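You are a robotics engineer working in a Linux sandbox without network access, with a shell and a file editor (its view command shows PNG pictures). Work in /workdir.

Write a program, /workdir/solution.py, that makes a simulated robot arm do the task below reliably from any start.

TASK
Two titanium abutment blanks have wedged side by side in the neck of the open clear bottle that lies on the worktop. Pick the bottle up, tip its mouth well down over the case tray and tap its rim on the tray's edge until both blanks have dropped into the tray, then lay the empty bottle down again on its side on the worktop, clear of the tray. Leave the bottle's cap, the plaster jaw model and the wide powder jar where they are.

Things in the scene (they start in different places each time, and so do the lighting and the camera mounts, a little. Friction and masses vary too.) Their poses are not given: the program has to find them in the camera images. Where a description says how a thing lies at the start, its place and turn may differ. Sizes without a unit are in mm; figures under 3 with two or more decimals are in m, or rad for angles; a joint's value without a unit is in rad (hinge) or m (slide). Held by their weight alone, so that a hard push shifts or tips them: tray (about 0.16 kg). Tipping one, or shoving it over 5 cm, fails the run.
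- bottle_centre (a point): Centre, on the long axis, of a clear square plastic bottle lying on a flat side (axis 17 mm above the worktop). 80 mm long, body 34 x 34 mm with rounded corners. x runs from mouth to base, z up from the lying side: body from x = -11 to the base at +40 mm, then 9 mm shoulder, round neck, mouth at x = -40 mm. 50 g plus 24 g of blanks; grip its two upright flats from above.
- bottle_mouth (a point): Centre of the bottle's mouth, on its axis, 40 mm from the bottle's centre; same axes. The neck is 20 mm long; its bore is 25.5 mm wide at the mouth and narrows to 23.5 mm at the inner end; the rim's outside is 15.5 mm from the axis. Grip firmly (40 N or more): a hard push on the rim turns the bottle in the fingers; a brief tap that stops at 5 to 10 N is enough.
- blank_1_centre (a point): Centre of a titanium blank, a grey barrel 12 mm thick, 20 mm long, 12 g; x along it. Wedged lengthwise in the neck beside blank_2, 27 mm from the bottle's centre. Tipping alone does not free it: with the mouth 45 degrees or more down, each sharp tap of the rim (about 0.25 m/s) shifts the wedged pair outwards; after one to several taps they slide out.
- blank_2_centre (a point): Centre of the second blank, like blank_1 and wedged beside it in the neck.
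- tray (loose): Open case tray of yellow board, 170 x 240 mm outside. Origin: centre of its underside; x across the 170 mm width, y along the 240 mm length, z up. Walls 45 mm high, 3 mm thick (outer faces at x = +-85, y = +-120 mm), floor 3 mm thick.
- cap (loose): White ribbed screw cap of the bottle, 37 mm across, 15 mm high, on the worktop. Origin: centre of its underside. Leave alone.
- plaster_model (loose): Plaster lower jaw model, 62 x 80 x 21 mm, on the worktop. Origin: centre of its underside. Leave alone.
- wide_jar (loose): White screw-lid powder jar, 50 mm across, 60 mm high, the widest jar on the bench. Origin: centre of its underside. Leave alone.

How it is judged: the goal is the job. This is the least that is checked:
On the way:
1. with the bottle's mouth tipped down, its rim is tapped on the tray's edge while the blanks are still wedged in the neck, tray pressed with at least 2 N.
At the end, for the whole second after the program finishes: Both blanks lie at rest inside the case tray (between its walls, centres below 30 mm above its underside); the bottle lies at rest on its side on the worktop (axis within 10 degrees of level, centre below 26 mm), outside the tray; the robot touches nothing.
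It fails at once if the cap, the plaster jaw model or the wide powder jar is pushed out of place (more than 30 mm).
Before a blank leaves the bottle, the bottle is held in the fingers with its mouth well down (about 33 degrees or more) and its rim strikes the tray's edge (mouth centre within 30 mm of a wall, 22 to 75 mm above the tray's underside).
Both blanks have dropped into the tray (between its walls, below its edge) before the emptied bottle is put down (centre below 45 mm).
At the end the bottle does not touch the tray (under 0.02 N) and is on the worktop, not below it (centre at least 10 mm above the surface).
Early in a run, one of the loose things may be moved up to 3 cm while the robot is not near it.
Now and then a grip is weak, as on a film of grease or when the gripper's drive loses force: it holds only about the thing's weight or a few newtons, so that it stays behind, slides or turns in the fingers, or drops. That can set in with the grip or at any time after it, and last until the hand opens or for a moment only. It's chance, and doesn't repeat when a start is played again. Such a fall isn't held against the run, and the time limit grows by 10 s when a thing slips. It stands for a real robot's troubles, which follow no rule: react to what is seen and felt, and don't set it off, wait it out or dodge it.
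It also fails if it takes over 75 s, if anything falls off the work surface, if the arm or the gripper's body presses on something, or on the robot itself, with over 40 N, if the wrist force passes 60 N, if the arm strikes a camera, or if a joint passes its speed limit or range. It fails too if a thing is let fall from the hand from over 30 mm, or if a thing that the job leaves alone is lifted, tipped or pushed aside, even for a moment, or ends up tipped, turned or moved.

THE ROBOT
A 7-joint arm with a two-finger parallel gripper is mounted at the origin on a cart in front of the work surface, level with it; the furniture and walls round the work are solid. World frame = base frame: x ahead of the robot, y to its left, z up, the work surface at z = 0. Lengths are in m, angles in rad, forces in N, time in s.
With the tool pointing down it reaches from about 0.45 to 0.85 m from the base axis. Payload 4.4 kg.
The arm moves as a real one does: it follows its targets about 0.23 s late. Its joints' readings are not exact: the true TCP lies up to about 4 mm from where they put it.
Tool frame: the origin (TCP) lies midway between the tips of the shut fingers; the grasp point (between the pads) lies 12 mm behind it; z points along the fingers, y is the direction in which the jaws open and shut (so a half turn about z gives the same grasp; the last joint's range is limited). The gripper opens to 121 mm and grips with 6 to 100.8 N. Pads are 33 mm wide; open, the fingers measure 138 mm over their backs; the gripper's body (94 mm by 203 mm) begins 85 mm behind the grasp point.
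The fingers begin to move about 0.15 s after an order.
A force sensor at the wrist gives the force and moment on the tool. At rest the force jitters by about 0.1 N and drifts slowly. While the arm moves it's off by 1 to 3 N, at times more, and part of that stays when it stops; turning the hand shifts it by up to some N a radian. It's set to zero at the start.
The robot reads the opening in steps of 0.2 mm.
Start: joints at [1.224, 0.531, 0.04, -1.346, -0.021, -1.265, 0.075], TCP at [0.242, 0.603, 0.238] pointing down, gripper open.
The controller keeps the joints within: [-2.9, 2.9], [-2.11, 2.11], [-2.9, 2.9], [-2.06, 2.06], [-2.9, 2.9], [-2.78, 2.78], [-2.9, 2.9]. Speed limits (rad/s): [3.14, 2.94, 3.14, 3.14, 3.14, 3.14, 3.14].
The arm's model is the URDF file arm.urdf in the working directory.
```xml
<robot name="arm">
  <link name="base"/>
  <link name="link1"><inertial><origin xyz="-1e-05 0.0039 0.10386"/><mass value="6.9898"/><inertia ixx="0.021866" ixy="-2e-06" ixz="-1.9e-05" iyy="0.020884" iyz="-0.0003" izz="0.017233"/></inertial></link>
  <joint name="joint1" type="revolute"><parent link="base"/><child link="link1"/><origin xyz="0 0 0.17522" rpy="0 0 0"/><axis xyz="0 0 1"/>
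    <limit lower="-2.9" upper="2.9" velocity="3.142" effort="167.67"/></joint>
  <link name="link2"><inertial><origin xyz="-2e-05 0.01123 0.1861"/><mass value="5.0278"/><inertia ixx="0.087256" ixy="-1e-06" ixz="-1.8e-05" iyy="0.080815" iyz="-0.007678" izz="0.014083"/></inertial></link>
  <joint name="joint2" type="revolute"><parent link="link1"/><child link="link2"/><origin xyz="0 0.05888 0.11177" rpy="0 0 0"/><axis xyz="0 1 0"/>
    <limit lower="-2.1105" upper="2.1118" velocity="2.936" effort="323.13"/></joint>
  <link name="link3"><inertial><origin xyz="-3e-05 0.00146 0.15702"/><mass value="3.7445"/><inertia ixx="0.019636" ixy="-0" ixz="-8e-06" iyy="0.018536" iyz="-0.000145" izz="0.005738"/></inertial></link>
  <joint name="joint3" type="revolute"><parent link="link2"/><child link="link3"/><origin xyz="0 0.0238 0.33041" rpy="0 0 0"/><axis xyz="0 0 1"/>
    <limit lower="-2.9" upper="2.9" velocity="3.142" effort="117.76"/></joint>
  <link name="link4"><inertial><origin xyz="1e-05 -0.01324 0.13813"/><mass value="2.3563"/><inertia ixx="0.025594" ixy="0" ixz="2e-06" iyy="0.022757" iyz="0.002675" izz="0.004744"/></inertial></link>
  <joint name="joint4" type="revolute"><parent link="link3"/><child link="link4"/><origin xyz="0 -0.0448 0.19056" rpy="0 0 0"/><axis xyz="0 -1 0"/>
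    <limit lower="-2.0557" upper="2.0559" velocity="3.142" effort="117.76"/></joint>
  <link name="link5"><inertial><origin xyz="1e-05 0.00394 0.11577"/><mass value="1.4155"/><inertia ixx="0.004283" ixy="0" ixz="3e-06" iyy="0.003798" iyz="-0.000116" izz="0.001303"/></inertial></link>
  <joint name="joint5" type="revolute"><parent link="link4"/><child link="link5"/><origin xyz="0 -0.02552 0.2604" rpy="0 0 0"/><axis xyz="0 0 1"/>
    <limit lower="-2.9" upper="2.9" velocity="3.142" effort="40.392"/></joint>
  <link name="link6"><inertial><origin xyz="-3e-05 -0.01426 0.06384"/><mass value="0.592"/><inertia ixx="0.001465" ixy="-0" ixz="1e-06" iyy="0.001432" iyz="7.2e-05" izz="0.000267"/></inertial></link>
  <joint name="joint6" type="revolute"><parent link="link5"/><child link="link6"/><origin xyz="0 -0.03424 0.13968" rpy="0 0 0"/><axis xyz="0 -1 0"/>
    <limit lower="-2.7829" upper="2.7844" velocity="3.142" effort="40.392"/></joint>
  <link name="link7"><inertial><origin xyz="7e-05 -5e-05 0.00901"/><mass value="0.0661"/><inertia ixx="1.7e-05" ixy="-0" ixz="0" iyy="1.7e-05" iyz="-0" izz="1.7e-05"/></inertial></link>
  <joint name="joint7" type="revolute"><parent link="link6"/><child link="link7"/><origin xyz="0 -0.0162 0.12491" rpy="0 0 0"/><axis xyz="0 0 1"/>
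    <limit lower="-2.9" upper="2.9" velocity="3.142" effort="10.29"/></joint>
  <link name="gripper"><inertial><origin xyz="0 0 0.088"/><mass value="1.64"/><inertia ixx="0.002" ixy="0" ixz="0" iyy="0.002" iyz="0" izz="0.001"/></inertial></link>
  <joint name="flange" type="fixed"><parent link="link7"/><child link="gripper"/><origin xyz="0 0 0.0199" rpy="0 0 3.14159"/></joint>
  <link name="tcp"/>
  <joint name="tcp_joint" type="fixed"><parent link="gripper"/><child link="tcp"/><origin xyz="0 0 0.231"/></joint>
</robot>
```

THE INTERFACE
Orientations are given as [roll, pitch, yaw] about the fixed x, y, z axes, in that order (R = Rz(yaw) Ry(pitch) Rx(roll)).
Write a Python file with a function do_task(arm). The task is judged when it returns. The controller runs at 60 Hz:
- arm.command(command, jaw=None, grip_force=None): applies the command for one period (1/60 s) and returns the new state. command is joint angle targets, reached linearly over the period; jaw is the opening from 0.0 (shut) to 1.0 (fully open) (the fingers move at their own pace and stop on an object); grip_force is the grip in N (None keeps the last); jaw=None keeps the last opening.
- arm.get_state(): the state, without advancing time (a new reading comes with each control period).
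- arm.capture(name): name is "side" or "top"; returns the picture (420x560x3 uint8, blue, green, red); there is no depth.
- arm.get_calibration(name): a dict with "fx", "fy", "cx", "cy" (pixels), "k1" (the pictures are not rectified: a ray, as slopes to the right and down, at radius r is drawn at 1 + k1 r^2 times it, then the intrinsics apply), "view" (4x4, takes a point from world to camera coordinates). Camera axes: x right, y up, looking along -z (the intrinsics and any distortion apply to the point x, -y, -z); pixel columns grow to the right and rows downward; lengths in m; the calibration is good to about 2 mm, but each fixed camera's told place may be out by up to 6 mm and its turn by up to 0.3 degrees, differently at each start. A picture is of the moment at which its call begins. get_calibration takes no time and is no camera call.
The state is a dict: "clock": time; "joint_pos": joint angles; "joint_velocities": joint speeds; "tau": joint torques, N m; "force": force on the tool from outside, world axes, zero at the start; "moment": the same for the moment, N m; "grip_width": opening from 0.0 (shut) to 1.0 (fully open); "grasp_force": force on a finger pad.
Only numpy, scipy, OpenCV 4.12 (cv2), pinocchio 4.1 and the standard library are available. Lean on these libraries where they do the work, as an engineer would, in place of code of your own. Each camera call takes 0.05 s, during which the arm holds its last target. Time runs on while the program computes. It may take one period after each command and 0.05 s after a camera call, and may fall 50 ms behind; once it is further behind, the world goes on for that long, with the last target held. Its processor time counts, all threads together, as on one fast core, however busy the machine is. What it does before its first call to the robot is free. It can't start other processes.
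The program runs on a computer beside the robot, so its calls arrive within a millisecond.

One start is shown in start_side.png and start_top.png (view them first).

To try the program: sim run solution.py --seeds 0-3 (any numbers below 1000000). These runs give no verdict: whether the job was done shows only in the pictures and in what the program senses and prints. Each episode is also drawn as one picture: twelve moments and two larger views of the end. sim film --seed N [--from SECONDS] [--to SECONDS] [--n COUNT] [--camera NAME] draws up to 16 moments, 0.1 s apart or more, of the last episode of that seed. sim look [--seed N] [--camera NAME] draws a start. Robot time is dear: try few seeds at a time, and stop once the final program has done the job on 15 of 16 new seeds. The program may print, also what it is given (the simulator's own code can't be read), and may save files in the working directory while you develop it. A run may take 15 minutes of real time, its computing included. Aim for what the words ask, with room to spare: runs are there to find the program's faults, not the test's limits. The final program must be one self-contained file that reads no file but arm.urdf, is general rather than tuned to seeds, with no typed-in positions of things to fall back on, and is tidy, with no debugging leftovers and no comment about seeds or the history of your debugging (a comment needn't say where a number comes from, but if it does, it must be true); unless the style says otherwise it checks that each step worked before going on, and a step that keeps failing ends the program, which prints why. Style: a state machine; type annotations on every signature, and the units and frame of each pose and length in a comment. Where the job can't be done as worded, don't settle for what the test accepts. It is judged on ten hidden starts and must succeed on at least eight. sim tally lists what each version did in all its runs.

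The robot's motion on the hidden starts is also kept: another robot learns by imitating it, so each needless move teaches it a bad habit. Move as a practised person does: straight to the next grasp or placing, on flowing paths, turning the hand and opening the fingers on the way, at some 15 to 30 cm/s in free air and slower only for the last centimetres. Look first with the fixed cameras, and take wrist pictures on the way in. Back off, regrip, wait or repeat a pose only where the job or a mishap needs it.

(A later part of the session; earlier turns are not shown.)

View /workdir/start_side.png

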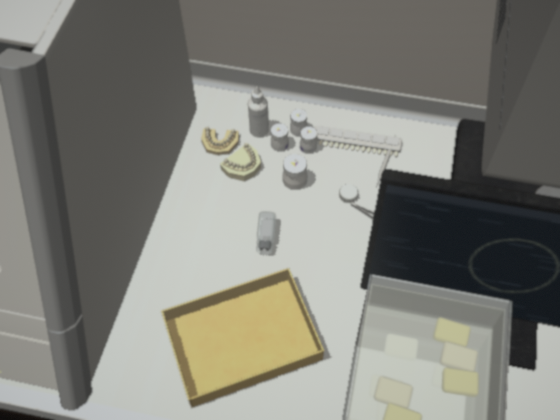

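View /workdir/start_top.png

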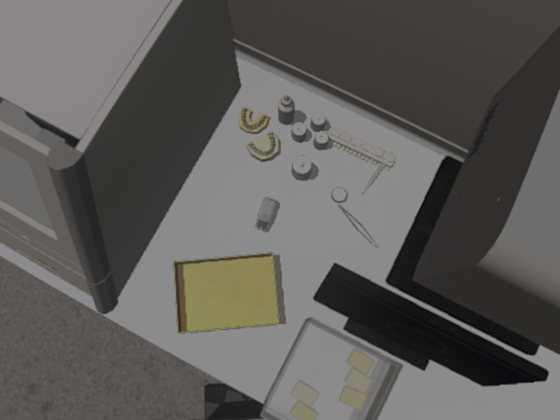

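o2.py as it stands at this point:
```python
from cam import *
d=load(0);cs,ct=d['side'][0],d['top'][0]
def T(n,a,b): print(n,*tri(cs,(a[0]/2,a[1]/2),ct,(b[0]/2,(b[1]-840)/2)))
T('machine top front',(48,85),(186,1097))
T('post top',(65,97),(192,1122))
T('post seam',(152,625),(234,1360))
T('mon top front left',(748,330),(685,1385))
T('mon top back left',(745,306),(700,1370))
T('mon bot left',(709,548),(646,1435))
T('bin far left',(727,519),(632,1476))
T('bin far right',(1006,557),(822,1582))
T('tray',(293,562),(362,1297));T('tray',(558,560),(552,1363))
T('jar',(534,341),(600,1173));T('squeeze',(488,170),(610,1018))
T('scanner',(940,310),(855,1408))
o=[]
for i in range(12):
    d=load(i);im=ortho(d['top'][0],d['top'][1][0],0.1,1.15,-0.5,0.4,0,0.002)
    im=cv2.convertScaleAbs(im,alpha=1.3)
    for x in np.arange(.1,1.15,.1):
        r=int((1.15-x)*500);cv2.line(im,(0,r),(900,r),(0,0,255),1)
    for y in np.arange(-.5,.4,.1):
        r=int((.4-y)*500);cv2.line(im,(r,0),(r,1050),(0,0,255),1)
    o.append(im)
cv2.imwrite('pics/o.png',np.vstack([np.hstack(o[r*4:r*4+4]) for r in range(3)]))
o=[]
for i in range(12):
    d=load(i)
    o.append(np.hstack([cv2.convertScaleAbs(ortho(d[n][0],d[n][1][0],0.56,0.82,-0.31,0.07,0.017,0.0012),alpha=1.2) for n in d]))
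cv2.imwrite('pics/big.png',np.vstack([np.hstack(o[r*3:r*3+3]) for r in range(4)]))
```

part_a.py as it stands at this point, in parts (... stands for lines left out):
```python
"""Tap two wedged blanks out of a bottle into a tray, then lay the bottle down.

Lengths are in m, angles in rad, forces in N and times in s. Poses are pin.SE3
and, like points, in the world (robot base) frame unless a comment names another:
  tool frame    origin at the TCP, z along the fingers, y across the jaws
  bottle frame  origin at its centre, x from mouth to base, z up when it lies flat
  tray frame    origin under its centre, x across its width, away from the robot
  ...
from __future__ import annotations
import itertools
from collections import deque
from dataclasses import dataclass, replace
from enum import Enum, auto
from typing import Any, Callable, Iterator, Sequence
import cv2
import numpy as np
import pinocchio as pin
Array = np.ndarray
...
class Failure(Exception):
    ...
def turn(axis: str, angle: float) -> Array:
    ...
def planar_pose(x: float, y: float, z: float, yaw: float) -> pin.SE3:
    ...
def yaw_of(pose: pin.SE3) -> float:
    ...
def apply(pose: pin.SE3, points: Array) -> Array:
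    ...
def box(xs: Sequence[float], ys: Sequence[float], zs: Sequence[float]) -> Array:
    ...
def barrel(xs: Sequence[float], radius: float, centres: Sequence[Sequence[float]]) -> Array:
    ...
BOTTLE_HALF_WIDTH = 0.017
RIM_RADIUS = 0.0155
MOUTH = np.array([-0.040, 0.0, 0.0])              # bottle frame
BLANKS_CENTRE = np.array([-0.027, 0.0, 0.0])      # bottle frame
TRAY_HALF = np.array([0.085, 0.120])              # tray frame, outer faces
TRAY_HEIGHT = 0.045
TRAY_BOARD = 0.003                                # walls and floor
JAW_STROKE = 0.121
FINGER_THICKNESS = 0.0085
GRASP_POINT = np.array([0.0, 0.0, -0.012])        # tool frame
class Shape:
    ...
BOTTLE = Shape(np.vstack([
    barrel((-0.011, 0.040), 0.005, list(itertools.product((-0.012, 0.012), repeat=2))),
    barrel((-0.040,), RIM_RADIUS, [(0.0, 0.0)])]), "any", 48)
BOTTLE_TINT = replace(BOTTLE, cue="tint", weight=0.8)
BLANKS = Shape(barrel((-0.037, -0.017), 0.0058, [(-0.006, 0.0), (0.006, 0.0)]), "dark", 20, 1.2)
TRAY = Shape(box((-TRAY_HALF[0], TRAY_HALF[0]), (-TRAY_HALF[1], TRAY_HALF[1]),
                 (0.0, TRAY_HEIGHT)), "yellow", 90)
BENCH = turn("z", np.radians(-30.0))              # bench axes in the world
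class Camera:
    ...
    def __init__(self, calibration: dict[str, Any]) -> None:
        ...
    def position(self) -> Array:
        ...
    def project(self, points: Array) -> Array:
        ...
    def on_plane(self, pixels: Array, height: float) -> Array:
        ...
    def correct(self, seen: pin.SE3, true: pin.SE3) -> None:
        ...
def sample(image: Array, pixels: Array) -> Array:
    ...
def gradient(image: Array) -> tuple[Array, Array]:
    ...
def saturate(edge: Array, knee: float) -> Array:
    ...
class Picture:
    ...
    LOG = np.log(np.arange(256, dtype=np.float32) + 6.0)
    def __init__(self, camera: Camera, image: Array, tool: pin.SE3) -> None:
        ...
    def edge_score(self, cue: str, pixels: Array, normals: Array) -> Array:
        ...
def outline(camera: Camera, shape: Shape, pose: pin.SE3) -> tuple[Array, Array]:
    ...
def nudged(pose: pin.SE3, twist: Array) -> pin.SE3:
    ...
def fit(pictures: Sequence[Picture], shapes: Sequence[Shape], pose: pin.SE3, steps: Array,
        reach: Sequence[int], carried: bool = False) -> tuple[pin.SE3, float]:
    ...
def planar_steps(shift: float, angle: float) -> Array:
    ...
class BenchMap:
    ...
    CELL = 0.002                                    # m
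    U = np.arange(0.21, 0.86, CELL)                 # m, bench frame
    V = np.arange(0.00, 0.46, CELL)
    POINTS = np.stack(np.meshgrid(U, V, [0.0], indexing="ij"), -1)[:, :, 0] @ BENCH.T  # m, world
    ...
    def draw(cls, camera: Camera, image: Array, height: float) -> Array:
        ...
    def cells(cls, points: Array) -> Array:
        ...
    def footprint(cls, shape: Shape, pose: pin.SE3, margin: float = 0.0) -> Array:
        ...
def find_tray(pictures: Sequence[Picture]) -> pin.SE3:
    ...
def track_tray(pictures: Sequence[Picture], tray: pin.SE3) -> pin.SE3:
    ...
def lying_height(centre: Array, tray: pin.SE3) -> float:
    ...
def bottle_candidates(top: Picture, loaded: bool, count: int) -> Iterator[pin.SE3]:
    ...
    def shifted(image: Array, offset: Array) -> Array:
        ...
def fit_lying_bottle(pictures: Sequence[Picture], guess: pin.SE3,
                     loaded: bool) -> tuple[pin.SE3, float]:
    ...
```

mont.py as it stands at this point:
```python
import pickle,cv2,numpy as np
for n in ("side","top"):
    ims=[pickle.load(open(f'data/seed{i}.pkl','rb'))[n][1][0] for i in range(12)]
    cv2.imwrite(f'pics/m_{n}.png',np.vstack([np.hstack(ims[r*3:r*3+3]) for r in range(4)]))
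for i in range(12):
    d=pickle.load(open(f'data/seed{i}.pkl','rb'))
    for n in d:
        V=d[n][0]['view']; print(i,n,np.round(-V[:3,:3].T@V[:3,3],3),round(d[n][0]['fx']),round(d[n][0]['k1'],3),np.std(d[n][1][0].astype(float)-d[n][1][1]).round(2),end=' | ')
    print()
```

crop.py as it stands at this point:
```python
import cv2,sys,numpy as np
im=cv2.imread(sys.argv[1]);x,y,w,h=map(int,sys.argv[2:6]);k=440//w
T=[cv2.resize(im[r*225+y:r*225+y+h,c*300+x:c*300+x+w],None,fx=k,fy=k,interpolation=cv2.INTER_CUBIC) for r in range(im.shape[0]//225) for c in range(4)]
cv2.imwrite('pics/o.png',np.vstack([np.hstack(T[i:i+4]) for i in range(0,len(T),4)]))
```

```bash
cd /workdir; cat > o6.py <<'E'
from part_a import *
import pickle
d=pickle.load(open('data/seed0.pkl','rb'))
P=[Picture(Camera(d[n][0]),d[n][1][0],pin.SE3.Identity()) for n in('side','top')];find_tray(P)
def T(n,a,b):
    r=[]
    for p,u in zip(P,((a[0]/2,a[1]/2),(b[0]/2,(b[1]-840)/2))):
        o=p.camera.position;r.append((o,p.camera.on_plane(np.array(u)-.25,0)[0]-o))
    t=np.linalg.lstsq(np.c_[r[0][1],-r[1][1]],r[1][0]-r[0][0],rcond=None)[0]
    print(n,((r[0][0]+t[0]*r[0][1]+r[1][0]+t[1]*r[1][1])/2@BENCH).round(3))
T('machine top front',(48,85),(186,1097));T('post top',(65,97),(192,1122));T('post top front',(10,115),(125,1140))
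T('post seam',(152,625),(234,1360));T('post foot',(130,815),(218,1440))
T('mon top front left',(748,330),(685,1385));T('mon top back left',(745,306),(700,1370));T('mon bot left',(709,548),(646,1435))
T('bin far left',(727,519),(632,1476));T('tray',(293,562),(362,1297));T('jar',(534,341),(600,1173));T('squeeze',(488,170),(610,1018));T('scanner',(940,310),(855,1408))
print(P[1].camera.on_plane([[797/2,(1410-840)/2],[930/2,(1160-840)/2],[400/2,(1570-840)/2]],0.02)@BENCH)
E
python o6.py
cat > part_b.py <<'E'


def find_bottle(pictures: Sequence[Picture], tray: pin.SE3, loaded: bool) -> pin.SE3:
    """Search the whole worktop, and the tray, for the lying bottle."""
    fits = []
    for guess in bottle_candidates(pictures[-1], loaded, 10):
        guess.translation[2] = lying_height(guess.translation, tray)
        fits.append(fit_lying_bottle(pictures, guess, loaded))
    pose, score = fit_lying_bottle(pictures, max(fits, key=lambda found: found[1])[0], loaded)
    if score < 0.25:
        raise Failure("no bottle in sight")
    return pose


def clutter_distance(top: Picture, bottle: pin.SE3, tray: pin.SE3) -> Array:
    """For each BenchMap cell, the distance (m) to anything other than the bottle and the tray."""
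    edges = top.edges["any"]
    strength = np.sqrt(BenchMap.draw(top.camera, edges[..., 0] + edges[..., 2], 0.01))
    plain = strength < 0.02
    plain |= BenchMap.footprint(BOTTLE, bottle, 0.018) | BenchMap.footprint(TRAY, tray, 0.018)
    plain = cv2.morphologyEx(plain.astype(np.uint8), cv2.MORPH_OPEN, np.ones((5, 5)))
    _, labels, stats, _ = cv2.connectedComponentsWithStats(plain, connectivity=4)
    worktop = labels == 1 + np.argmax(stats[1:, cv2.CC_STAT_AREA])
    return cv2.distanceTransform(np.pad(worktop, 1).astype(np.uint8), cv2.DIST_L2, 3)[1:-1, 1:-1] * BenchMap.CELL


# ---------------------------------------------------------------- kinematics

MODEL = pin.buildModelFromUrdf("arm.urdf")
DATA = MODEL.createData()
TCP = MODEL.getFrameId("tcp")
JOINT_RANGE = np.array([2.9, 2.11, 2.9, 2.06, 2.9, 2.78, 2.9]) - 0.08    # rad, with a margin
SWIVEL, SPIN = 2, 6                 # indices of the joints that swing the elbow and turn the hand
SOLVED = [0, 1, 3, 4, 5, 6]         # the joints left free once the elbow's swing is chosen
READY = np.array([0.2, 1.0, -0.6, -1.3, 0.6, -1.2, 0.0])                 # rad, solver's first guess

# Keep-outs for the fixed furniture, each the points p (m, bench frame) with n.p < d for all
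# of its rows (n, d): the milling machine with its sloping front, the bin, monitor and scanner.
FURNITURE = [np.array(planes) for planes in (
    [(0, -1, 0, -0.462), (-0.92, 0, 0.39, -0.170), (0, 0, 1, 0.60)],
    [(0, 1, 0, 0.050), (-1, 0, 0, -0.150), (1, 0, 0, 0.43), (0, 0, 1, 0.30)],
    [(0, 1, 0, 0.052), (-1, 0, 0, -0.440), (1, 0, 0, 0.52), (0, 0, 1, 0.42)],
    [(0, 1, 0, -0.085), (-1, 0, 0, -0.550)])]
CORRIDOR = 0.26                     # m, bench v midway between the machine and the monitor

# Balls round the arm: joint number, centre (m, that joint's frame), radius (m).
ARM_BALLS = [(2, (0, 0.02, 0.16), 0.08), (2, (0, 0.02, 0.24), 0.08), (3, (0, 0, 0), 0.075),
             (3, (0, 0.02, 0.09), 0.06), (4, (0, 0, 0), 0.07), (4, (0, 0.07, 0), 0.07),
             (4, (0, 0.14, 0), 0.07), (4, (0, -0.02, 0.11), 0.055), (4, (0, -0.025, 0.19), 0.055),
             (5, (0, 0, 0), 0.055), (6, (0, 0, 0), 0.04), (6, (0, 0.075, 0), 0.045)]
ARM_RADII = np.array([radius for _, _, radius in ARM_BALLS])
# Points on the gripper's body and on the bracket at its -x side (m, tool frame).
HAND_POINTS = np.vstack([box((-0.028, 0.028), np.linspace(-0.102, 0.102, 7), (-0.097, -0.22)),
                         box((-0.068,), (-0.015, 0.015), (-0.097, -0.14))])


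def tool_pose(joints: Array) -> pin.SE3:
    """Pose of the tool frame for joint angles (rad)."""
    pin.forwardKinematics(MODEL, DATA, joints)
    return pin.updateFramePlacement(MODEL, DATA, TCP).copy()


def solve(goal: pin.SE3, guess: Array) -> Array | None:
    """Joint angles (rad) near the guess, with its elbow swing, that put the tool at the goal."""
    joints = guess.copy()
    for _ in range(30):
        pose = tool_pose(joints)
        error = np.concatenate([goal.translation - pose.translation,
                                pin.log3(goal.rotation @ pose.rotation.T)])
        if error @ error < 1e-9:
            return joints
        jacobian = pin.computeFrameJacobian(MODEL, DATA, joints, TCP, pin.LOCAL_WORLD_ALIGNED)[:, SOLVED]
        step = np.linalg.solve(jacobian.T @ jacobian + 1e-5 * np.eye(6), jacobian.T @ error)
        joints[SOLVED] += step * min(1.0, 0.5 / np.abs(step[:-1]).max())
    return None


def moved_to(joints: Array, position: Array) -> Array:
    """Joint angles (rad) that put the TCP at a position (m, world) without turning the tool."""
    result = solve(pin.SE3(tool_pose(joints).rotation, position), joints)
    if result is None:
        raise Failure("the path leaves the arm's reach")
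    return result


def raised(joints: Array, height: float) -> Array:
    """Joint angles (rad) with the tool higher by `height` (m)."""
    return moved_to(joints, tool_pose(joints).translation + (0.0, 0.0, height))


def arm_centres(joints: Array) -> Array:
    """Centres (m, world) of the ARM_BALLS."""
    pin.forwardKinematics(MODEL, DATA, joints)
    return np.array([DATA.oMi[joint].act(np.array(centre, float)) for joint, centre, _ in ARM_BALLS])


def clearance(joints: Array) -> float:
    """Least distance (m) from the arm and the gripper's body to the furniture."""
    points = np.vstack([arm_centres(joints), apply(tool_pose(joints), HAND_POINTS)]) @ BENCH
    radii = np.concatenate([ARM_RADII, np.zeros(len(HAND_POINTS))])
    return min(float(((points @ planes[:, :3].T - planes[:, 3]).max(1) - radii).min())
               for planes in FURNITURE)


def sight_clearance(joints: Array, camera: Camera, point: Array) -> float:
    """Least distance (m) from the arm to the line from a camera to a point (m, world)."""
    sight = (camera.position - point) / np.linalg.norm(camera.position - point)
    return float((np.linalg.norm(np.cross(arm_centres(joints) - point, sight), axis=1) - ARM_RADII).min())


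def first_clear(options: Iterator[tuple[pin.SE3, float]], margin: Callable[[Array], float],
                purpose: str) -> Array:
    """Joint angles (rad) for the first option (tool pose, elbow swing) with a margin (m) of
    20 mm, or else for the one with the largest margin."""
    best, best_margin = None, 0.0
    for pose, swivel in options:
        guess = READY.copy()
        guess[SWIVEL] = swivel
        guess[SPIN] = pin.log3(tool_pose(guess).rotation.T @ pose.rotation)[2]
        joints = solve(pose, guess)
        if joints is None:
            continue
        joints[SPIN] = (joints[SPIN] + np.pi) % (2 * np.pi) - np.pi
        if np.all(np.abs(joints) < JOINT_RANGE) and (room := margin(joints)) > best_margin:
            best, best_margin = joints, room
            if room >= 0.02:
                break
    if best is None:
        raise Failure(f"no clear arm posture to {purpose}")
    return best


def by_preference(*choices: dict[float, float]) -> list[tuple[float, ...]]:
    """All combinations of choices, each given as {value: cost}, cheapest first."""
    return sorted(itertools.product(*choices),
                  key=lambda values: sum(costs[value] for costs, value in zip(choices, values)))


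# -------------------------------------------------------------------- motion

PERIOD = 1 / 60                         # s
LAG = (0.198, 0.0121, 0.00033)          # s, s^2, s^3: target = q + a q' + b q'' + c q'''
CRUISE = 0.29                           # m/s
JOINT_CRUISE = 2.0                      # rad/s
FREE_AIR_FORCE = 25.0                   # N, more than this on the way is a collision


def with_lead(samples: Array) -> Array:
    """Targets, one per period, that make the lagging arm follow the given samples."""
    targets, derivative = samples.copy(), samples
    for coefficient in LAG:
        derivative = np.gradient(derivative, PERIOD)
        targets += coefficient * derivative
    return targets


class Mover:
    """Streams a queue of joint positions to the arm, smoothed and with its lag made up for.

    The queue may be replaced or extended at any time without a jump in speed.
    """
    WINDOW = np.pad(np.hanning(27), 2) / np.hanning(27).sum()
    KERNEL = with_lead(WINDOW)

    def __init__(self, arm: Any, watch: Callable[[], None]) -> None:
        self.arm = arm
        self.watch = watch                      # called after every period
        self.state = arm.get_state()
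        self.jaw = 1.0                          # opening, 0 to 1
        self.grip_force = GRIP_FORCE            # N
        self.queue: deque[Array] = deque()      # rad
        self.rest_at(self.state["joint_pos"])

    def rest_at(self, joints: Array) -> None:
        """Drop the queued motion and hold these joint angles (rad)."""
        self.queue.clear()
        self.recent = np.tile(joints, (len(self.KERNEL), 1))    # rad, newest first
        self.settling = 0                                       # periods until at rest

    @property
    def end(self) -> Array:
        """Joint angles (rad) at which the queued motion ends."""
        return self.queue[-1] if self.queue else self.recent[0]

    @property
    def tool(self) -> pin.SE3:
        """Measured pose of the tool frame."""
        return tool_pose(self.state["joint_pos"])

    def send(self, joints: Array) -> None:
        """Command joint angles (rad) for one period."""
        self.state = self.arm.command(joints, jaw=self.jaw, grip_force=self.grip_force)

    def step(self) -> None:
        """Advance one period, catching up on the few spent in a camera call."""
        missed = round((self.arm.get_state()["clock"] - self.state["clock"]) / PERIOD)
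        for _ in range(1 + min(missed, 3)):
            self.settling = len(self.KERNEL) if self.queue else max(self.settling - 1, 0)
            self.recent = np.vstack([self.queue.popleft() if self.queue else self.recent[0],
                                     self.recent[:-1]])
        self.send(self.KERNEL @ self.recent)
        if np.linalg.norm(self.state["force"]) > FREE_AIR_FORCE:
            self.halt(self.state["joint_pos"])
            raise Failure("the hand ran into something")
        self.watch()

    def run(self, early: float = 0.0) -> None:
        """Play the queued motion until `early` (s) before its end."""
        while (len(self.queue) + (len(self.KERNEL) if self.queue else self.settling)) * PERIOD > early:
            self.step()

    def run_until(self, done: Callable[[], bool], timeout: float) -> bool:
        """Keep going until a condition holds, for at most `timeout` (s)."""
        for _ in range(round(timeout / PERIOD)):
            self.step()
            if done():
                return True
        return False

    def halt(self, joints: Array) -> None:
        """Brake at once and head for joint angles (rad) close by."""
        braking = joints - 0.12 * self.state["joint_velocities"]
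        for _ in range(4):
            self.send(braking)
        self.rest_at(joints)

    def add(self, waypoints: Sequence[Array], speed: float) -> None:
        """Queue a motion through joint angles (rad) at a TCP speed (m/s)."""
        path = np.array([self.end, *waypoints])
        places = np.array([tool_pose(joints).translation for joints in path])
        spans = np.maximum(np.linalg.norm(np.diff(places, axis=0), axis=1) / speed,
                           np.abs(np.diff(path, axis=0)).max(1) / JOINT_CRUISE)
        times = np.concatenate([[0.0], np.cumsum(spans + 1e-6)])
        ticks = np.linspace(0.0, times[-1], max(round(times[-1] / PERIOD), 1) + 1)[1:]
        self.queue.extend(np.transpose([np.interp(ticks, times, joint) for joint in path.T]))

    def add_curve(self, goal: Array, guides: Sequence[Array], turning: tuple[float, float]) -> None:
        """Queue a Bezier curve of the TCP, shaped by guide points (m, world), to the goal (rad).
        The hand turns between the two fractions of the way given as `turning`."""
        start = self.end
        waypoints = []
        for fraction in np.linspace(0.0, 1.0, 21)[1:]:
            points = np.array([tool_pose(start).translation, *guides, tool_pose(goal).translation])
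            while len(points) > 1:
                points = points[:-1] + fraction * np.diff(points, axis=0)
            turned = np.interp(fraction, turning, (0.0, 1.0))
            waypoints.append(moved_to(start + turned * (goal - start), points[0]))
        self.add(waypoints, CRUISE)

    def feel_down(self, force: float) -> Array | None:
        """Play the queued descent; stop if the upward force grows by `force` (N) and return the
        joint angles (rad) at that moment."""
        history = deque([self.state["force"][2]] * 12, maxlen=12)
        while self.queue or self.settling > 8:
            self.step()
            if self.state["force"][2] - np.median(history) > force:
                return self.state["joint_pos"]
            history.append(self.state["force"][2])
        return None


# ------------------------------------------------------------------- the job

GRIP_FORCE = 80.0                   # N
OPENING = 0.054                     # m, between the pads on the way to and from the bottle
GRIP_AT = np.array([0.007, 0.0, 0.002])     # m, bottle frame: where the grasp point goes
ABOVE_GRASP = 0.065                 # m, height of the straight last part of a reach
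TILT = np.radians(56.0)             # of the mouth below level while tapping
RIM_OVERHANG = 0.0025               # m, from the wall's middle out to the rim's lowest point
HOVER = 0.030                       # m, from the tray's edge up to the rim between taps
FEEL_SPEED = 0.03                   # m/s
TAP_SPEED = 0.25                    # m/s
TAP_DEPTH = 0.002                   # m, how far a tap is aimed past the first touch


class State(Enum):
    LOOK = auto()       # find the tray and the bottle
    REACH = auto()      # bring the open fingers down round the bottle
    GRIP = auto()
    CARRY = auto()      # take it to the tray's near wall, tipping it on the way
    AIM = auto()        # look at the bottle in the hand, its neck and the tray
    TOUCH = auto()      # a first light tap, which finds the height of the edge
    TAP = auto()
    LAY = auto()        # put the bottle on the worktop and let go
    CHECK = auto()      # see how things lie
    WITHDRAW = auto()   # clear the cameras' view of a lost bottle
    DONE = auto()


class Mishap(Exception):
    """Something went wrong that the given state can put right."""

    def __init__(self, reason: str, remedy: State) -> None:
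        super().__init__(reason)
        self.remedy = remedy


def lowest_on_rim(bottle: pin.SE3) -> Array:
    """Lowest point (m, world) of the rim of a tipped bottle."""
    axis = bottle.rotation[:, 0]
    down = axis * axis[2] - (0.0, 0.0, 1.0)
    return bottle.act(MOUTH) + RIM_RADIUS * down / np.linalg.norm(down)


def rim_target(tray: pin.SE3, along: float, height: float) -> Array:
    """Where the rim goes (m, world): at y = along (m, tray frame), `height` (m) over the near wall."""
    return tray.act(np.array([-TRAY_HALF[0] + TRAY_BOARD / 2 - RIM_OVERHANG, along, TRAY_HEIGHT + height]))


class Job:
    """The state machine. Each state is a method that returns the next state."""
    VISITS = {State.AIM: 24, State.TAP: 12, State.TOUCH: 8}     # other states get 5

    def __init__(self, arm: Any) -> None:
        self.arm = arm
        self.mover = Mover(arm, self.watch_grip)
        self.cameras = {name: Camera(arm.get_calibration(name)) for name in ("side", "top")}
        self.tray: pin.SE3 | None = None        # world
        self.bottle = pin.SE3.Identity()        # world, as it last lay
        self.in_hand = pin.SE3.Identity()       # bottle in the tool frame
        self.clutter = np.zeros(0)              # m, see clutter_distance
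        self.loaded = True                      # the blanks are still in the neck
        self.holding = False
        self.weak_time = 0.0                    # s, for which the grip has been weak
        self.along = 0.0                        # m, tray y of the spot to tap
        self.edge: Array | None = None          # rad, joints with the rim touching the edge
        self.taps = 0

    def run(self) -> None:
        """Run to the end; raises Failure if a step cannot be done."""
        state, visits = State.LOOK, dict.fromkeys(State, 0)
        while state is not State.DONE:
            visits[state] += 1
            if visits[state] > self.VISITS.get(state, 5):
                raise Failure(f"step {state.name} keeps failing")
            try:
                state = getattr(self, state.name.lower())()
            except Mishap as mishap:
                print(f"{self.mover.state['clock']:.1f} s, {state.name}: {mishap}")
                self.mover.queue.clear()
                state = mishap.remedy

    # -- sensing

    def pictures(self) -> list[Picture]:
        """A picture from each camera, the top one last; any queued motion goes on meanwhile."""
        pictures = []
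        for name, camera in self.cameras.items():
            self.mover.step()
            pictures.append(Picture(camera, self.arm.capture(name), self.mover.tool))
        return pictures

    def watch_grip(self) -> None:
        """Raise a Mishap if the held bottle is gone or the grip stays weak."""
        if not self.holding:
            return
        if self.mover.state["grip_width"] * JAW_STROKE < 0.026:
            self.holding = False
            raise Mishap("the bottle has left the fingers", State.WITHDRAW)
        weak = self.mover.state["grasp_force"] < GRIP_FORCE / 3
        self.weak_time = self.weak_time + PERIOD if weak else 0.0

    # -- postures

    def grasp_joints(self) -> Array:
        """Joint angles (rad) for the grasp, leaning the hand only to clear the furniture."""
        def options() -> Iterator[tuple[pin.SE3, float]]:
            for pitch, roll, swivel in by_preference(
                    {0: 0, 8: 1, -8: 1.5, 16: 2.5, -15: 4, 28: 9, -28: 9, 42: 14, -42: 14},
                    {0: 0, 4: 1.2, -4: 1.2, 8: 3.5, -8: 3.5},
                    {-0.5: 0, -0.2: 0.7, -0.8: 2, 0.15: 3}):
                rotation = (self.bottle.rotation @ turn("x", np.radians(roll))
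                            @ turn("y", np.radians(pitch)) @ turn("x", np.pi))
                tips = box((-0.0165, 0.0165), (-OPENING / 2, OPENING / 2), (0.012,)) @ rotation.T
                point = self.bottle.act(GRIP_AT) + (0.0, 0.0, -tips[:, 2].min() - 0.012)
                yield pin.SE3(rotation, point - rotation @ GRASP_POINT), swivel

        return first_clear(options(), lambda joints: clearance(joints), "grasp the bottle")

    def hover_joints(self) -> Array:
        """Joint angles (rad) that hold the tipped bottle over the near wall, in both cameras' view.
        The mouth points away from the robot: the other way round, the wrist cannot reach."""
        def options() -> Iterator[tuple[pin.SE3, float]]:
            for along, skew, roll, swivel in by_preference(
                    {0.0: 0, -0.025: 0.3, 0.025: 0.5, -0.05: 1, 0.05: 1.2, 0.075: 2.5},
                    {0: 0, 10: 0.6, 20: 2}, {0: 0, 12: 0.4, 24: 1.2, 34: 2.5},
                    {-0.7: 0, -0.85: 0.8, -0.55: 0.8}):
                rotation = (turn("z", yaw_of(self.tray) + np.radians(skew) + np.pi)
                            @ turn("y", -TILT) @ turn("x", np.radians(roll)))
                bottle = pin.SE3(rotation, np.zeros(3))
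                bottle.translation = rim_target(self.tray, along, HOVER) - lowest_on_rim(bottle)
                yield bottle * self.in_hand.inverse(), swivel

        def margin(joints: Array) -> float:
            tool = tool_pose(joints)
            centre = (tool * self.in_hand).translation
            return min(clearance(joints) - 0.005,
                       apply(tool, HAND_POINTS)[:, 2].min() - HOVER - TRAY_HEIGHT + 0.008,
                       *(sight_clearance(joints, camera, centre) for camera in self.cameras.values()))

        return first_clear(options(), margin, "tap the bottle")

    def laying_joints(self) -> Array:
        """Joint angles (rad) that lay the bottle on a free patch of the worktop."""
        from_tray = cv2.distanceTransform((~BenchMap.footprint(TRAY, self.tray)).astype(np.uint8),
                                          cv2.DIST_L2, 3) * BenchMap.CELL
        room = np.minimum(np.minimum(self.clutter, from_tray + 0.015), 0.045)
        centres = BenchMap.POINTS[::5, ::5].reshape(-1, 3) + (0.0, 0.0, BOTTLE_HALF_WIDTH)
        centres = centres[(self.tray.inverse().homogeneous[0] @ np.c_[centres, np.ones(len(centres))].T) > TRAY_HALF[0]]
        extent = np.vstack([box(np.linspace(-0.04, 0.04, 5), (-0.017, 0.0, 0.017), (0.0,)),
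                            box((-0.01, 0.024), (-0.036, 0.036), (0.0,))])
        travel = np.linalg.norm(centres - self.mover.tool.translation, axis=1)
        off_middle = np.abs((centres @ BENCH)[:, 1] - CORRIDOR)
        yaws = np.pi + np.radians([15.0, 40.0, 65.0])
        merit = np.array([
            sample(room, BenchMap.cells(centres[:, None] + extent @ turn("z", yaw).T)).min(1)
            - 0.04 * travel - 0.03 * off_middle - 0.004 * yaw for yaw in yaws])

        def options() -> Iterator[tuple[pin.SE3, float]]:
            for index in np.argsort(-merit, axis=None)[:150]:
                which, centre = np.unravel_index(index, merit.shape)
                yield planar_pose(*centres[centre], yaws[which]) * self.in_hand.inverse(), -0.6

        return first_clear(options(), clearance, "lay the bottle down")

    # -- states

    def look(self) -> State:
        pictures = self.pictures()
        first = self.tray is None
        self.tray = find_tray(pictures) if first else track_tray(pictures, self.tray)
        self.bottle = find_bottle(pictures, self.tray, self.loaded)
        if first:
            self.clutter = clutter_distance(pictures[-1], self.bottle, self.tray)
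        return State.REACH

    def reach(self) -> State:
        mover = self.mover
        grasp = self.grasp_joints()
        above = raised(grasp, ABOVE_GRASP)
        start, goal = tool_pose(mover.end).translation, tool_pose(above).translation
        guides = [goal + (0.0, 0.0, 0.07)]
        if (start @ BENCH)[1] > 0.42:   # beside the machine: go round its corner
            guides = [BENCH @ (0.10, 0.33, 0.24), BENCH @ (0.30, CORRIDOR, 0.20), *guides]
        mover.jaw = OPENING / JAW_STROKE
        mover.add_curve(above, guides, (0.1, 0.9))
        mover.run(early=0.45)
        pictures = self.pictures()
        mover.add([raised(grasp, 0.04)], 0.18)
        mover.add([grasp], 0.09)
        mover.run(early=0.15)
        return State.GRIP

    def grip(self) -> State:
        mover = self.mover
        mover.jaw = 0.0
        firm = mover.run_until(lambda: mover.state["grasp_force"] > GRIP_FORCE / 2, 0.9)
        self.in_hand = mover.tool.inverse() * self.bottle
        self.holding, self.edge = True, None
        return State.CARRY

    def carry(self) -> State:
        mover = self.mover
        hover = self.hover_joints()
        self.along = self.tray.actInv(lowest_on_rim(tool_pose(hover) * self.in_hand))[1]
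        start, goal = tool_pose(mover.end).translation, tool_pose(hover).translation
        middle = (start + goal) @ BENCH / 2
        mover.add_curve(hover, [start + (0.0, 0.0, 0.13), BENCH @ (middle[0], CORRIDOR, 0.13),
                                goal + (0.03, 0.0, 0.03)], (0.15, 0.95))
        mover.run(early=0.15)
        return State.AIM

    def aim(self) -> State:
        pictures = self.pictures()
        tool = pictures[-1].tool
        self.tray = track_tray(pictures, self.tray)
        if self.taps:
            return State.TAP if self.taps < 3 else State.LAY
        steps = np.zeros((4, 6))
        steps[:3, :3] = 0.002 * tool.rotation.T
        steps[3, 3:] = 0.05 * tool.rotation[:, 1]
        bottle, score = fit(pictures, [BOTTLE, BLANKS], tool * self.in_hand, steps, (5, 4, 5, 2), True)
        print("aim", score, pin.log6(self.in_hand.inverse() * tool.inverse() * bottle).vector.round(4))
        self.in_hand = tool.inverse() * bottle
        return State.TOUCH

    def touch(self) -> State:
        mover = self.mover
        tool = tool_pose(mover.end)
        shift = rim_target(self.tray, self.along, 0.0) - lowest_on_rim(tool * self.in_hand)
        expected = moved_to(mover.end, tool.translation + shift)
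        mover.add([raised(expected, 0.009)], 0.1)
        mover.add([raised(expected, -0.012)], FEEL_SPEED)
        mover.run_until(lambda: mover.tool.translation[2] < tool.translation[2] + shift[2] + 0.009, 2.0)
        self.edge = mover.feel_down(2.0)
        if self.edge is None:
            raise Failure("no edge")
        print("touch", tool_pose(self.edge).translation - tool_pose(expected).translation)
        mover.halt(raised(self.edge, HOVER))
        mover.run_until(lambda: False, 0.15)
        return State.TAP

    def tap(self) -> State:
        mover = self.mover
        hover = raised(self.edge, HOVER)
        stroke = HOVER + TAP_DEPTH
        width = stroke * np.exp(-0.5) / TAP_SPEED
        times = np.arange(-4 * width, 4 * width, PERIOD)
        for dip in with_lead(stroke * np.exp(-0.5 * (times / width) ** 2)):
            mover.send(hover + (self.edge - hover) * dip / HOVER)
        self.taps += 1
        mover.run_until(lambda: False, 0.1)
        return State.AIM

    def lay(self) -> State:
        mover = self.mover
        down = self.laying_joints()
        above = raised(down, 0.045)
        start, goal = tool_pose(mover.end).translation, tool_pose(above).translation
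        mover.add_curve(above, [(start + goal) / 2 + (0.0, 0.0, 0.04), goal + (0.0, 0.0, 0.07)], (0.05, 0.9))
        mover.add([raised(down, 0.008)], 0.16)
        mover.add([raised(down, -0.012)], FEEL_SPEED)
        height = tool_pose(down).translation[2]
        mover.run_until(lambda: mover.tool.translation[2] < height + 0.009, 6.0)
        contact = mover.feel_down(2.0)
        if contact is None:
            raise Failure("no worktop")
        print("lay", mover.tool.translation[2] - height)
        self.holding = False
        mover.jaw = OPENING / JAW_STROKE
        mover.halt(contact)
        self.bottle = tool_pose(contact) * self.in_hand
        mover.run_until(lambda: mover.state["grip_width"] * JAW_STROKE > 0.04, 1.0)
        mover.add([raised(contact, 0.09)], 0.2)
        mover.run(early=0.1)
        return State.CHECK

    def check(self) -> State:
        self.pictures()
        return State.DONE

    def withdraw(self) -> State:
        raise Failure("lost")


def do_task(arm: Any) -> None:
    """Do the job, or print why it could not be done."""
    try:
        Job(arm).run()
    except Failure as failure:
        print(f"stopped: {failure}")
E
cat > tp.py <<'E'
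# offline planning check over the recorded starts
import pickle,time,sys
exec(open('solution.py').read())
np.set_printoptions(precision=2,suppress=True,linewidth=220)
Q0=np.array([1.224,0.531,0.04,-1.346,-0.021,-1.265,0.075])
class A:
    def __init__(s,i): s.d=pickle.load(open(f'data/seed{i}.pkl','rb'));s.q=Q0.copy();s.t=0;s.log=[]
    def get_state(s): return dict(clock=s.t,joint_pos=s.q.copy(),joint_velocities=0*s.q,force=np.zeros(3),grip_width=.28,grasp_force=80)
    def get_calibration(s,n): return s.d[n][0]
    def capture(s,n): return s.d[n][1][0]
    def command(s,q,**k):
        s.q=s.job.mover.WINDOW@s.job.mover.recent;s.t+=1/60;s.log.append(s.q);return s.get_state()
def summ(a):
    L=np.array(a.log);a.log=[];return '%.1fs c%3d q%.2f'%(len(L)/60,1e3*min(clearance(q) for q in L[::3]),(np.abs(L)-JOINT_RANGE-.08).max())
o=[]
for i in range(70):
    a=A(i);j=Job(a);a.job=j
    try:
        j.look();t=time.process_time();g=j.grasp_joints();tg=time.process_time()-t
        m=j.mover;pics=j.pictures;j.reach();m.run();s1=summ(a);j.grip();a.log=[]
        t=time.process_time();h=j.hover_joints();th=time.process_time()-t;j.carry();m.run();L=np.array(a.log);s2=summ(a)
        low=min(apply(tool_pose(q)*j.in_hand,BOTTLE.vertices)[:,2].min() for q in L if j.tray.actInv(tool_pose(q).translation)[0]<.13)
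        b=tool_pose(h)*j.in_hand
        t=time.process_time();l=j.laying_joints();tl=time.process_time()-t
        try:j.lay()
        except Failure:pass
        s3=summ(a);lb=tool_pose(l)*j.in_hand
        print(i,'grasp',np.degrees(pin.rpy.matrixToRpy(j.in_hand.rotation@turn('x',np.pi))[:2]).round(),g[2],s1,'| hover y%.3f sk%d r%d sw%.2f q7 %.2f'%(j.along,round(np.degrees(yaw_of(b)-yaw_of(j.tray))%360-180),round(np.degrees(pin.rpy.matrixToRpy(b.rotation)[0])),h[2],h[6]),s2,'low%d'%(low*1e3),'| lay',s3,'room%d'%(1e3*j.clutter[BenchMap.footprint(BOTTLE,lb)].min()),(np.array([tg,th,tl])*1e3).round())
        im=cv2.convertScaleAbs(BenchMap.draw(j.cameras['top'],a.d['top'][1][0],.01),alpha=1.3);im[j.clutter==0,0]=255;im[BenchMap.footprint(BOTTLE,lb),1]=255
        o.append(cv2.resize(im[::-1,::-1],None,fx=.6,fy=.6))
    except Failure as f: print(i,'FAIL',f)
o+=[o[0]*0]*(70-len(o))
cv2.imwrite('pics/o.png',np.vstack([np.hstack(o[r*14:r*14+14]) for r in range(5)]))
E
cat part_a.py part_b.py > solution.py; python tp.py
```

```text
machine top front [0.468 0.479 0.562]
post top [0.453 0.46  0.57 ]
post top front [0.417 0.479 0.59 ]
post seam [0.301 0.463 0.17 ]
post foot [0.199 0.483 0.01 ]
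mon top front left [0.49  0.048 0.389]
mon top back left [0.507 0.048 0.394]
mon bot left [0.455 0.049 0.142]
bin far left [0.405 0.043 0.278]
tray [0.434 0.414 0.038]
jar [0.705 0.246 0.048]
squeeze [0.859 0.321 0.113]
scanner [ 0.55  -0.088  0.364]
[[ 0.5784162  -0.09936136  0.02      ]
 [ 0.93558777 -0.10028687  0.02      ]
 [ 0.18519941  0.20973532  0.02      ]]
0 grasp [-0. -8.] -0.5 4.3s c 31 q-0.11 | hover y-0.050 sk0 r0 sw-0.85 q7 2.78 2.5s c 24 q-0.12 low75 | lay 2.3s c 11 q-0.10 room97 [ 2. 12.  7.]
1 grasp [-4. -8.] -0.5 4.2s c 22 q-0.12 | hover y0.075 sk20 r34 sw-0.85 q7 2.69 2.3s c-102 q-0.21 low75 | lay 2.4s c-127 q-0.21 room122 [ 4. 96. 10.]
2 grasp [-4. -8.] -0.5 4.4s c 29 q-0.09 | hover y-0.050 sk0 r0 sw-0.85 q7 2.73 2.1s c  3 q-0.17 low74 | lay 2.4s c  0 q-0.15 room45 [ 5. 11.  7.]
3 grasp [-0.  0.] -0.5 4.3s c 25 q-0.11 | hover y0.000 sk0 r0 sw-0.70 q7 2.73 2.0s c 17 q-0.17 low74 | lay 2.3s c 18 q-0.17 room90 [1. 1. 5.]
4 grasp [4. 0.] -0.8 4.5s c 20 q-0.15 | hover y-0.025 sk0 r0 sw-0.85 q7 2.81 2.3s c 22 q-0.09 low74 | lay 2.3s c 25 q-0.08 room94 [4. 2. 6.]
5 grasp [-0. -8.] -0.5 4.4s c 27 q-0.06 | hover y-0.050 sk0 r0 sw-0.70 q7 2.80 2.1s c 20 q-0.10 low74 | lay 2.3s c  5 q-0.09 room118 [2. 3. 5.]
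6 grasp [ 4. -0.] -0.5 4.3s c 24 q-0.09 | hover y-0.025 sk0 r0 sw-0.70 q7 2.82 2.6s c 24 q-0.08 low74 | lay 2.3s c 22 q-0.08 room92 [1. 1. 5.]
7 grasp [-0. -0.] -0.5 4.3s c 21 q-0.11 | hover y-0.050 sk0 r0 sw-0.85 q7 2.76 2.5s c 18 q-0.14 low74 | lay 2.3s c 22 q-0.13 room61 [1. 7. 5.]
8 grasp [-0. -8.] -0.5 4.4s c 20 q-0.06 | hover y-0.050 sk0 r0 sw-0.70 q7 2.66 2.1s c  2 q-0.24 low74 | lay 2.3s c-17 q-0.24 room124 [ 2. 62.  5.]
9 FAIL no clear arm posture to tap the bottle
10 grasp [-0. -8.] -0.5 4.4s c 22 q-0.08 | hover y-0.050 sk0 r0 sw-0.55 q7 2.79 2.2s c 21 q-0.11 low74 | lay 2.3s c  5 q-0.11 room62 [ 3. 99.  7.]
11 grasp [ 0. -8.] 0.15 4.6s c 25 q0.03 | hover y-0.025 sk0 r0 sw-0.55 q7 2.70 1.9s c  3 q-0.20 low60 | lay 2.3s c  2 q-0.20 room43 [ 8. 70. 10.]
12 grasp [ 0. -8.] -0.2 4.5s c  8 q0.01 | hover y-0.050 sk0 r0 sw-0.85 q7 2.71 2.0s c 23 q-0.19 low74 | lay 2.4s c  6 q-0.17 room84 [3. 9. 6.]
13 grasp [ 0. -0.] -0.5 4.2s c 34 q-0.11 | hover y-0.050 sk0 r0 sw-0.85 q7 2.73 1.9s c 11 q-0.17 low74 | lay 2.4s c 26 q-0.16 room46 [ 1. 15.  8.]
14 grasp [-0. -8.] -0.5 4.4s c 23 q-0.07 | hover y-0.050 sk0 r0 sw-0.70 q7 2.63 2.1s c 18 q-0.27 low74 | lay 2.3s c -4 q-0.26 room51 [  3. 114.   9.]
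15 grasp [ 0. -8.] -0.2 4.5s c 22 q-0.01 | hover y-0.000 sk0 r0 sw-0.85 q7 2.75 2.1s c 22 q-0.15 low75 | lay 2.4s c 10 q-0.13 room100 [3. 2. 5.]
16 grasp [ 4. -0.] -0.8 4.5s c 21 q-0.14 | hover y-0.025 sk0 r0 sw-0.85 q7 2.77 2.7s c 18 q-0.13 low74 | lay 2.3s c 16 q-0.13 room64 [ 4. 45.  5.]
17 grasp [-0.  0.] -0.5 4.2s c 24 q-0.09 | hover y-0.025 sk0 r0 sw-0.70 q7 2.81 2.5s c 24 q-0.09 low74 | lay 2.4s c 21 q-0.09 room57 [1. 1. 6.]
18 grasp [-0.  0.] -0.5 4.2s c 28 q-0.12 | hover y-0.050 sk0 r0 sw-0.85 q7 2.81 2.4s c  8 q-0.09 low74 | lay 2.4s c 28 q-0.08 room82 [1. 6. 6.]
19 grasp [-0.  0.] -0.5 4.3s c 22 q-0.12 | hover y-0.000 sk0 r0 sw-0.85 q7 2.79 2.4s c 14 q-0.11 low74 | lay 2.4s c 33 q-0.10 room104 [1. 3. 7.]
20 grasp [-0. 16.] -0.5 4.5s c 16 q-0.10 | hover y-0.000 sk0 r0 sw-0.70 q7 2.79 2.7s c -3 q-0.11 low74 | lay 2.4s c 36 q-0.11 room44 [5. 1. 7.]
21 grasp [-0.  0.] -0.5 4.2s c 29 q-0.12 | hover y-0.025 sk0 r0 sw-0.85 q7 2.78 2.1s c 10 q-0.12 low74 | lay 2.4s c 28 q-0.11 room139 [1. 3. 6.]
22 grasp [0. 0.] -0.5 4.0s c 24 q-0.11 | hover y-0.050 sk0 r0 sw-0.70 q7 2.73 2.6s c  1 q-0.17 low74 | lay 2.3s c  6 q-0.17 room111 [ 1. 54.  5.]
23 grasp [ 0. -8.] -0.2 4.4s c 21 q-0.05 | hover y-0.050 sk0 r0 sw-0.70 q7 2.80 2.2s c-10 q-0.10 low74 | lay 2.4s c 15 q-0.10 room46 [3. 3. 6.]
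24 grasp [ 0. -0.] -0.5 4.1s c 37 q-0.11 | hover y-0.050 sk0 r0 sw-0.70 q7 2.63 2.1s c  7 q-0.27 low75 | lay 2.3s c 11 q-0.27 room48 [1. 5. 6.]
25 grasp [ 4. -0.] -0.5 4.4s c 22 q-0.09 | hover y-0.025 sk0 r0 sw-0.70 q7 2.80 2.5s c 22 q-0.10 low74 | lay 2.4s c  6 q-0.09 room34 [2. 1. 9.]
26 FAIL no clear arm posture to tap the bottle
27 grasp [ 0. -0.] -0.5 4.1s c 30 q-0.11 | hover y-0.050 sk0 r0 sw-0.70 q7 2.79 2.1s c 18 q-0.11 low74 | lay 2.3s c 31 q-0.10 room79 [1. 3. 5.]
28 grasp [-4.  0.] -0.5 4.2s c 32 q-0.13 | hover y-0.025 sk20 r34 sw-0.70 q7 2.81 2.2s c-91 q-0.09 low75 | lay 2.4s c-96 q-0.09 room102 [ 1. 48.  5.]
29 grasp [4. 0.] -0.5 4.3s c 20 q-0.09 | hover y-0.050 sk0 r0 sw-0.85 q7 2.73 2.2s c 20 q-0.17 low74 | lay 2.3s c 33 q-0.17 room108 [1. 7. 6.]
30 grasp [-0.  0.] -0.5 4.2s c 26 q-0.11 | hover y-0.050 sk0 r0 sw-0.70 q7 2.74 2.0s c 13 q-0.16 low74 | lay 2.4s c 20 q-0.16 room64 [ 1. 56.  5.]
31 grasp [4. 0.] -0.5 4.4s c 22 q-0.10 | hover y-0.050 sk10 r0 sw-0.85 q7 2.75 2.4s c -6 q-0.15 low74 | lay 2.3s c 15 q-0.15 room78 [ 1. 34.  5.]
32 FAIL no clear arm posture to tap the bottle
33 grasp [ 0. -0.] -0.8 4.4s c 19 q-0.15 | hover y-0.050 sk0 r0 sw-0.85 q7 2.75 2.5s c 20 q-0.15 low74 | lay 2.4s c  3 q-0.14 room67 [ 3. 12.  7.]
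34 grasp [-0. -0.] -0.5 4.3s c 26 q-0.11 | hover y-0.050 sk0 r0 sw-0.70 q7 2.71 2.6s c  9 q-0.19 low74 | lay 2.3s c 11 q-0.19 room68 [ 1. 57.  5.]
35 grasp [-0.  0.] -0.5 4.3s c 20 q-0.12 | hover y0.000 sk0 r0 sw-0.70 q7 2.80 2.4s c 20 q-0.10 low74 | lay 2.3s c 27 q-0.10 room91 [1. 1. 5.]
36 grasp [ 0. -8.] -0.5 4.4s c 31 q-0.08 | hover y0.050 sk20 r34 sw-0.70 q7 2.78 2.1s c-101 q-0.12 low75 | lay 2.4s c-145 q-0.12 room95 [ 2. 62.  5.]
37 grasp [ 0. -0.] 0.15 4.5s c 21 q-0.01 | hover y-0.050 sk0 r0 sw-0.70 q7 2.71 2.0s c  2 q-0.19 low74 | lay 2.3s c  4 q-0.19 room100 [ 4. 58.  5.]
38 grasp [4. 0.] 0.15 4.5s c 20 q-0.00 | hover y-0.050 sk0 r0 sw-0.70 q7 2.75 2.1s c -1 q-0.15 low74 | lay 2.3s c 11 q-0.15 room87 [ 6. 56.  5.]
39 grasp [ 0. -0.] -0.5 4.1s c 32 q-0.11 | hover y-0.050 sk0 r0 sw-0.70 q7 2.81 2.0s c 17 q-0.09 low74 | lay 2.4s c 24 q-0.08 room87 [1. 3. 5.]
40 grasp [-0. -0.] -0.5 4.2s c 24 q-0.10 | hover y-0.050 sk0 r0 sw-0.70 q7 2.74 2.6s c 21 q-0.16 low74 | lay 2.3s c 17 q-0.16 room76 [1. 3. 5.]
41 grasp [4. 0.] -0.8 4.5s c 21 q-0.14 | hover y-0.050 sk0 r0 sw-0.85 q7 2.58 2.5s c  5 q-0.32 low74 | lay 2.2s c  3 q-0.32 room25 [ 4. 65. 27.]
42 grasp [4. 0.] -0.8 4.5s c 21 q-0.14 | hover y-0.050 sk0 r0 sw-0.70 q7 2.81 2.4s c 23 q-0.09 low74 | lay 2.2s c 12 q-0.09 room41 [ 4.  3. 30.]
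43 grasp [-0. -8.] -0.5 4.4s c 19 q-0.05 | hover y-0.050 sk0 r0 sw-0.70 q7 2.63 2.2s c 14 q-0.27 low70 | lay 2.3s c-13 q-0.27 room70 [ 2. 65.  5.]
44 grasp [-0.  0.] -0.5 4.3s c 24 q-0.12 | hover y0.025 sk20 r34 sw-0.70 q7 2.77 2.2s c-97 q-0.13 low75 | lay 2.4s c-87 q-0.13 room14 [ 1. 54.  5.]
45 grasp [-0. -0.] -0.5 4.3s c 24 q-0.12 | hover y0.025 sk20 r34 sw-0.70 q7 2.79 2.5s c-102 q-0.11 low75 | lay 2.4s c-87 q-0.11 room43 [  1. 107.  14.]
46 grasp [-0. -0.] -0.8 4.4s c 22 q-0.16 | hover y0.000 sk0 r0 sw-0.70 q7 2.71 2.7s c 23 q-0.19 low74 | lay 2.3s c 17 q-0.19 room51 [5. 1. 7.]
47 grasp [ 4. -0.] -0.5 4.3s c 27 q-0.08 | hover y-0.000 sk10 r0 sw-0.70 q7 2.79 2.6s c 25 q-0.11 low74 | lay 2.3s c 25 q-0.11 room67 [3. 3. 8.]
48 grasp [-0. -0.] -0.5 4.3s c 22 q-0.11 | hover y-0.050 sk0 r0 sw-0.70 q7 2.70 2.4s c 10 q-0.20 low75 | lay 2.3s c  9 q-0.19 room90 [ 1. 55.  5.]
49 grasp [-0.  0.] -0.8 4.5s c 19 q-0.16 | hover y-0.050 sk0 r0 sw-0.85 q7 2.76 2.4s c 17 q-0.14 low74 | lay 2.3s c 17 q-0.13 room89 [ 2. 41.  6.]
50 grasp [-0. -0.] -0.5 4.2s c 30 q-0.11 | hover y0.025 sk20 r34 sw-0.70 q7 2.78 2.4s c-85 q-0.12 low75 | lay 2.3s c-105 q-0.12 room57 [ 1. 65.  5.]
51 grasp [ 0. -0.] -0.8 4.4s c 19 q-0.15 | hover y-0.025 sk0 r0 sw-0.70 q7 2.71 2.4s c 21 q-0.19 low74 | lay 2.3s c 15 q-0.19 room97 [3. 1. 6.]
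52 grasp [ 0. -0.] -0.5 4.2s c 34 q-0.11 | hover y-0.050 sk0 r0 sw-0.85 q7 2.81 1.9s c 23 q-0.09 low74 | lay 2.4s c 14 q-0.09 room13 [ 1.  6. 28.]
53 grasp [-0. -0.] -0.5 4.3s c 23 q-0.12 | hover y0.050 sk20 r34 sw-0.70 q7 2.77 2.4s c-109 q-0.13 low75 | lay 2.5s c-127 q-0.13 room62 [ 1. 63.  5.]
54 grasp [ 0. -0.] -0.8 4.5s c 17 q-0.15 | hover y-0.050 sk0 r0 sw-0.70 q7 2.71 2.0s c 19 q-0.19 low74 | lay 2.3s c  7 q-0.19 room42 [ 2.  5. 11.]
55 grasp [0. 0.] -0.5 4.1s c 25 q-0.11 | hover y-0.025 sk0 r0 sw-0.85 q7 2.76 2.6s c  6 q-0.14 low74 | lay 2.3s c 26 q-0.14 room48 [1. 3. 5.]
56 grasp [4. 0.] -0.5 4.3s c 21 q-0.10 | hover y-0.050 sk0 r0 sw-0.70 q7 2.69 2.1s c  7 q-0.21 low74 | lay 2.1s c 23 q-0.21 room27 [1. 4. 5.]
57 grasp [-0.  0.] -0.5 4.2s c 31 q-0.11 | hover y-0.025 sk0 r0 sw-0.70 q7 2.74 2.0s c 22 q-0.16 low74 | lay 2.3s c 23 q-0.15 room63 [1. 1. 5.]
58 grasp [ 0. -8.] -0.8 4.5s c 20 q-0.12 | hover y-0.050 sk0 r0 sw-0.85 q7 2.72 2.3s c 18 q-0.18 low74 | lay 2.4s c  1 q-0.16 room88 [ 7. 55.  7.]
59 grasp [-0.  0.] -0.2 4.4s c 21 q-0.03 | hover y-0.050 sk0 r0 sw-0.70 q7 2.79 2.8s c 21 q-0.11 low64 | lay 2.3s c 25 q-0.11 room63 [1. 4. 5.]
60 grasp [ 4. -0.] -0.5 4.4s c 21 q-0.08 | hover y0.025 sk20 r34 sw-0.70 q7 2.75 2.8s c-84 q-0.15 low75 | lay 2.4s c-121 q-0.15 room44 [ 1. 61.  5.]
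61 grasp [ 4. -8.] -0.5 4.5s c 21 q-0.07 | hover y-0.050 sk10 r0 sw-0.70 q7 2.75 2.1s c  0 q-0.15 low74 | lay 2.4s c 10 q-0.15 room47 [ 3. 43. 19.]
62 grasp [ 0. -8.] -0.5 4.0s c 48 q-0.11 | hover y-0.025 sk0 r0 sw-0.70 q7 2.79 2.8s c 30 q-0.11 low74 | lay 2.3s c  8 q-0.10 room97 [3. 2. 9.]
63 grasp [ 0. -0.] -0.8 4.4s c 20 q-0.15 | hover y-0.050 sk0 r0 sw-0.85 q7 2.68 2.3s c 13 q-0.22 low74 | lay 2.3s c  6 q-0.22 room73 [ 5. 86.  7.]
64 grasp [-0. -0.] -0.8 4.5s c 19 q-0.16 | hover y-0.050 sk10 r0 sw-0.70 q7 2.70 2.6s c 20 q-0.20 low74 | lay 2.3s c 17 q-0.20 room52 [ 3. 14.  6.]
65 grasp [-0.  0.] -0.5 4.2s c 28 q-0.11 | hover y-0.025 sk0 r0 sw-0.85 q7 2.76 2.1s c 18 q-0.14 low74 | lay 2.4s c 24 q-0.14 room49 [1. 6. 8.]
66 grasp [-0. -0.] -0.5 4.3s c 24 q-0.12 | hover y0.025 sk20 r34 sw-0.70 q7 2.79 2.6s c-98 q-0.11 low75 | lay 2.4s c-109 q-0.11 room106 [  1. 109.   9.]
67 grasp [4. 0.] -0.5 4.3s c 22 q-0.11 | hover y-0.025 sk0 r0 sw-0.85 q7 2.77 2.1s c 11 q-0.13 low74 | lay 2.5s c 18 q-0.13 room49 [ 3.  5. 13.]
68 grasp [-0.  0.] -0.5 4.3s c 20 q-0.12 | hover y-0.050 sk0 r0 sw-0.85 q7 2.64 2.3s c -4 q-0.26 low74 | lay 2.2s c  0 q-0.26 room0 [  1. 111.  14.]
69 grasp [-0. -8.] -0.5 4.4s c 28 q-0.10 | hover y-0.050 sk0 r0 sw-0.70 q7 2.67 2.3s c -1 q-0.23 low74 | lay 2.3s c-14 q-0.23 room62 [ 2. 61.  5.]
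```

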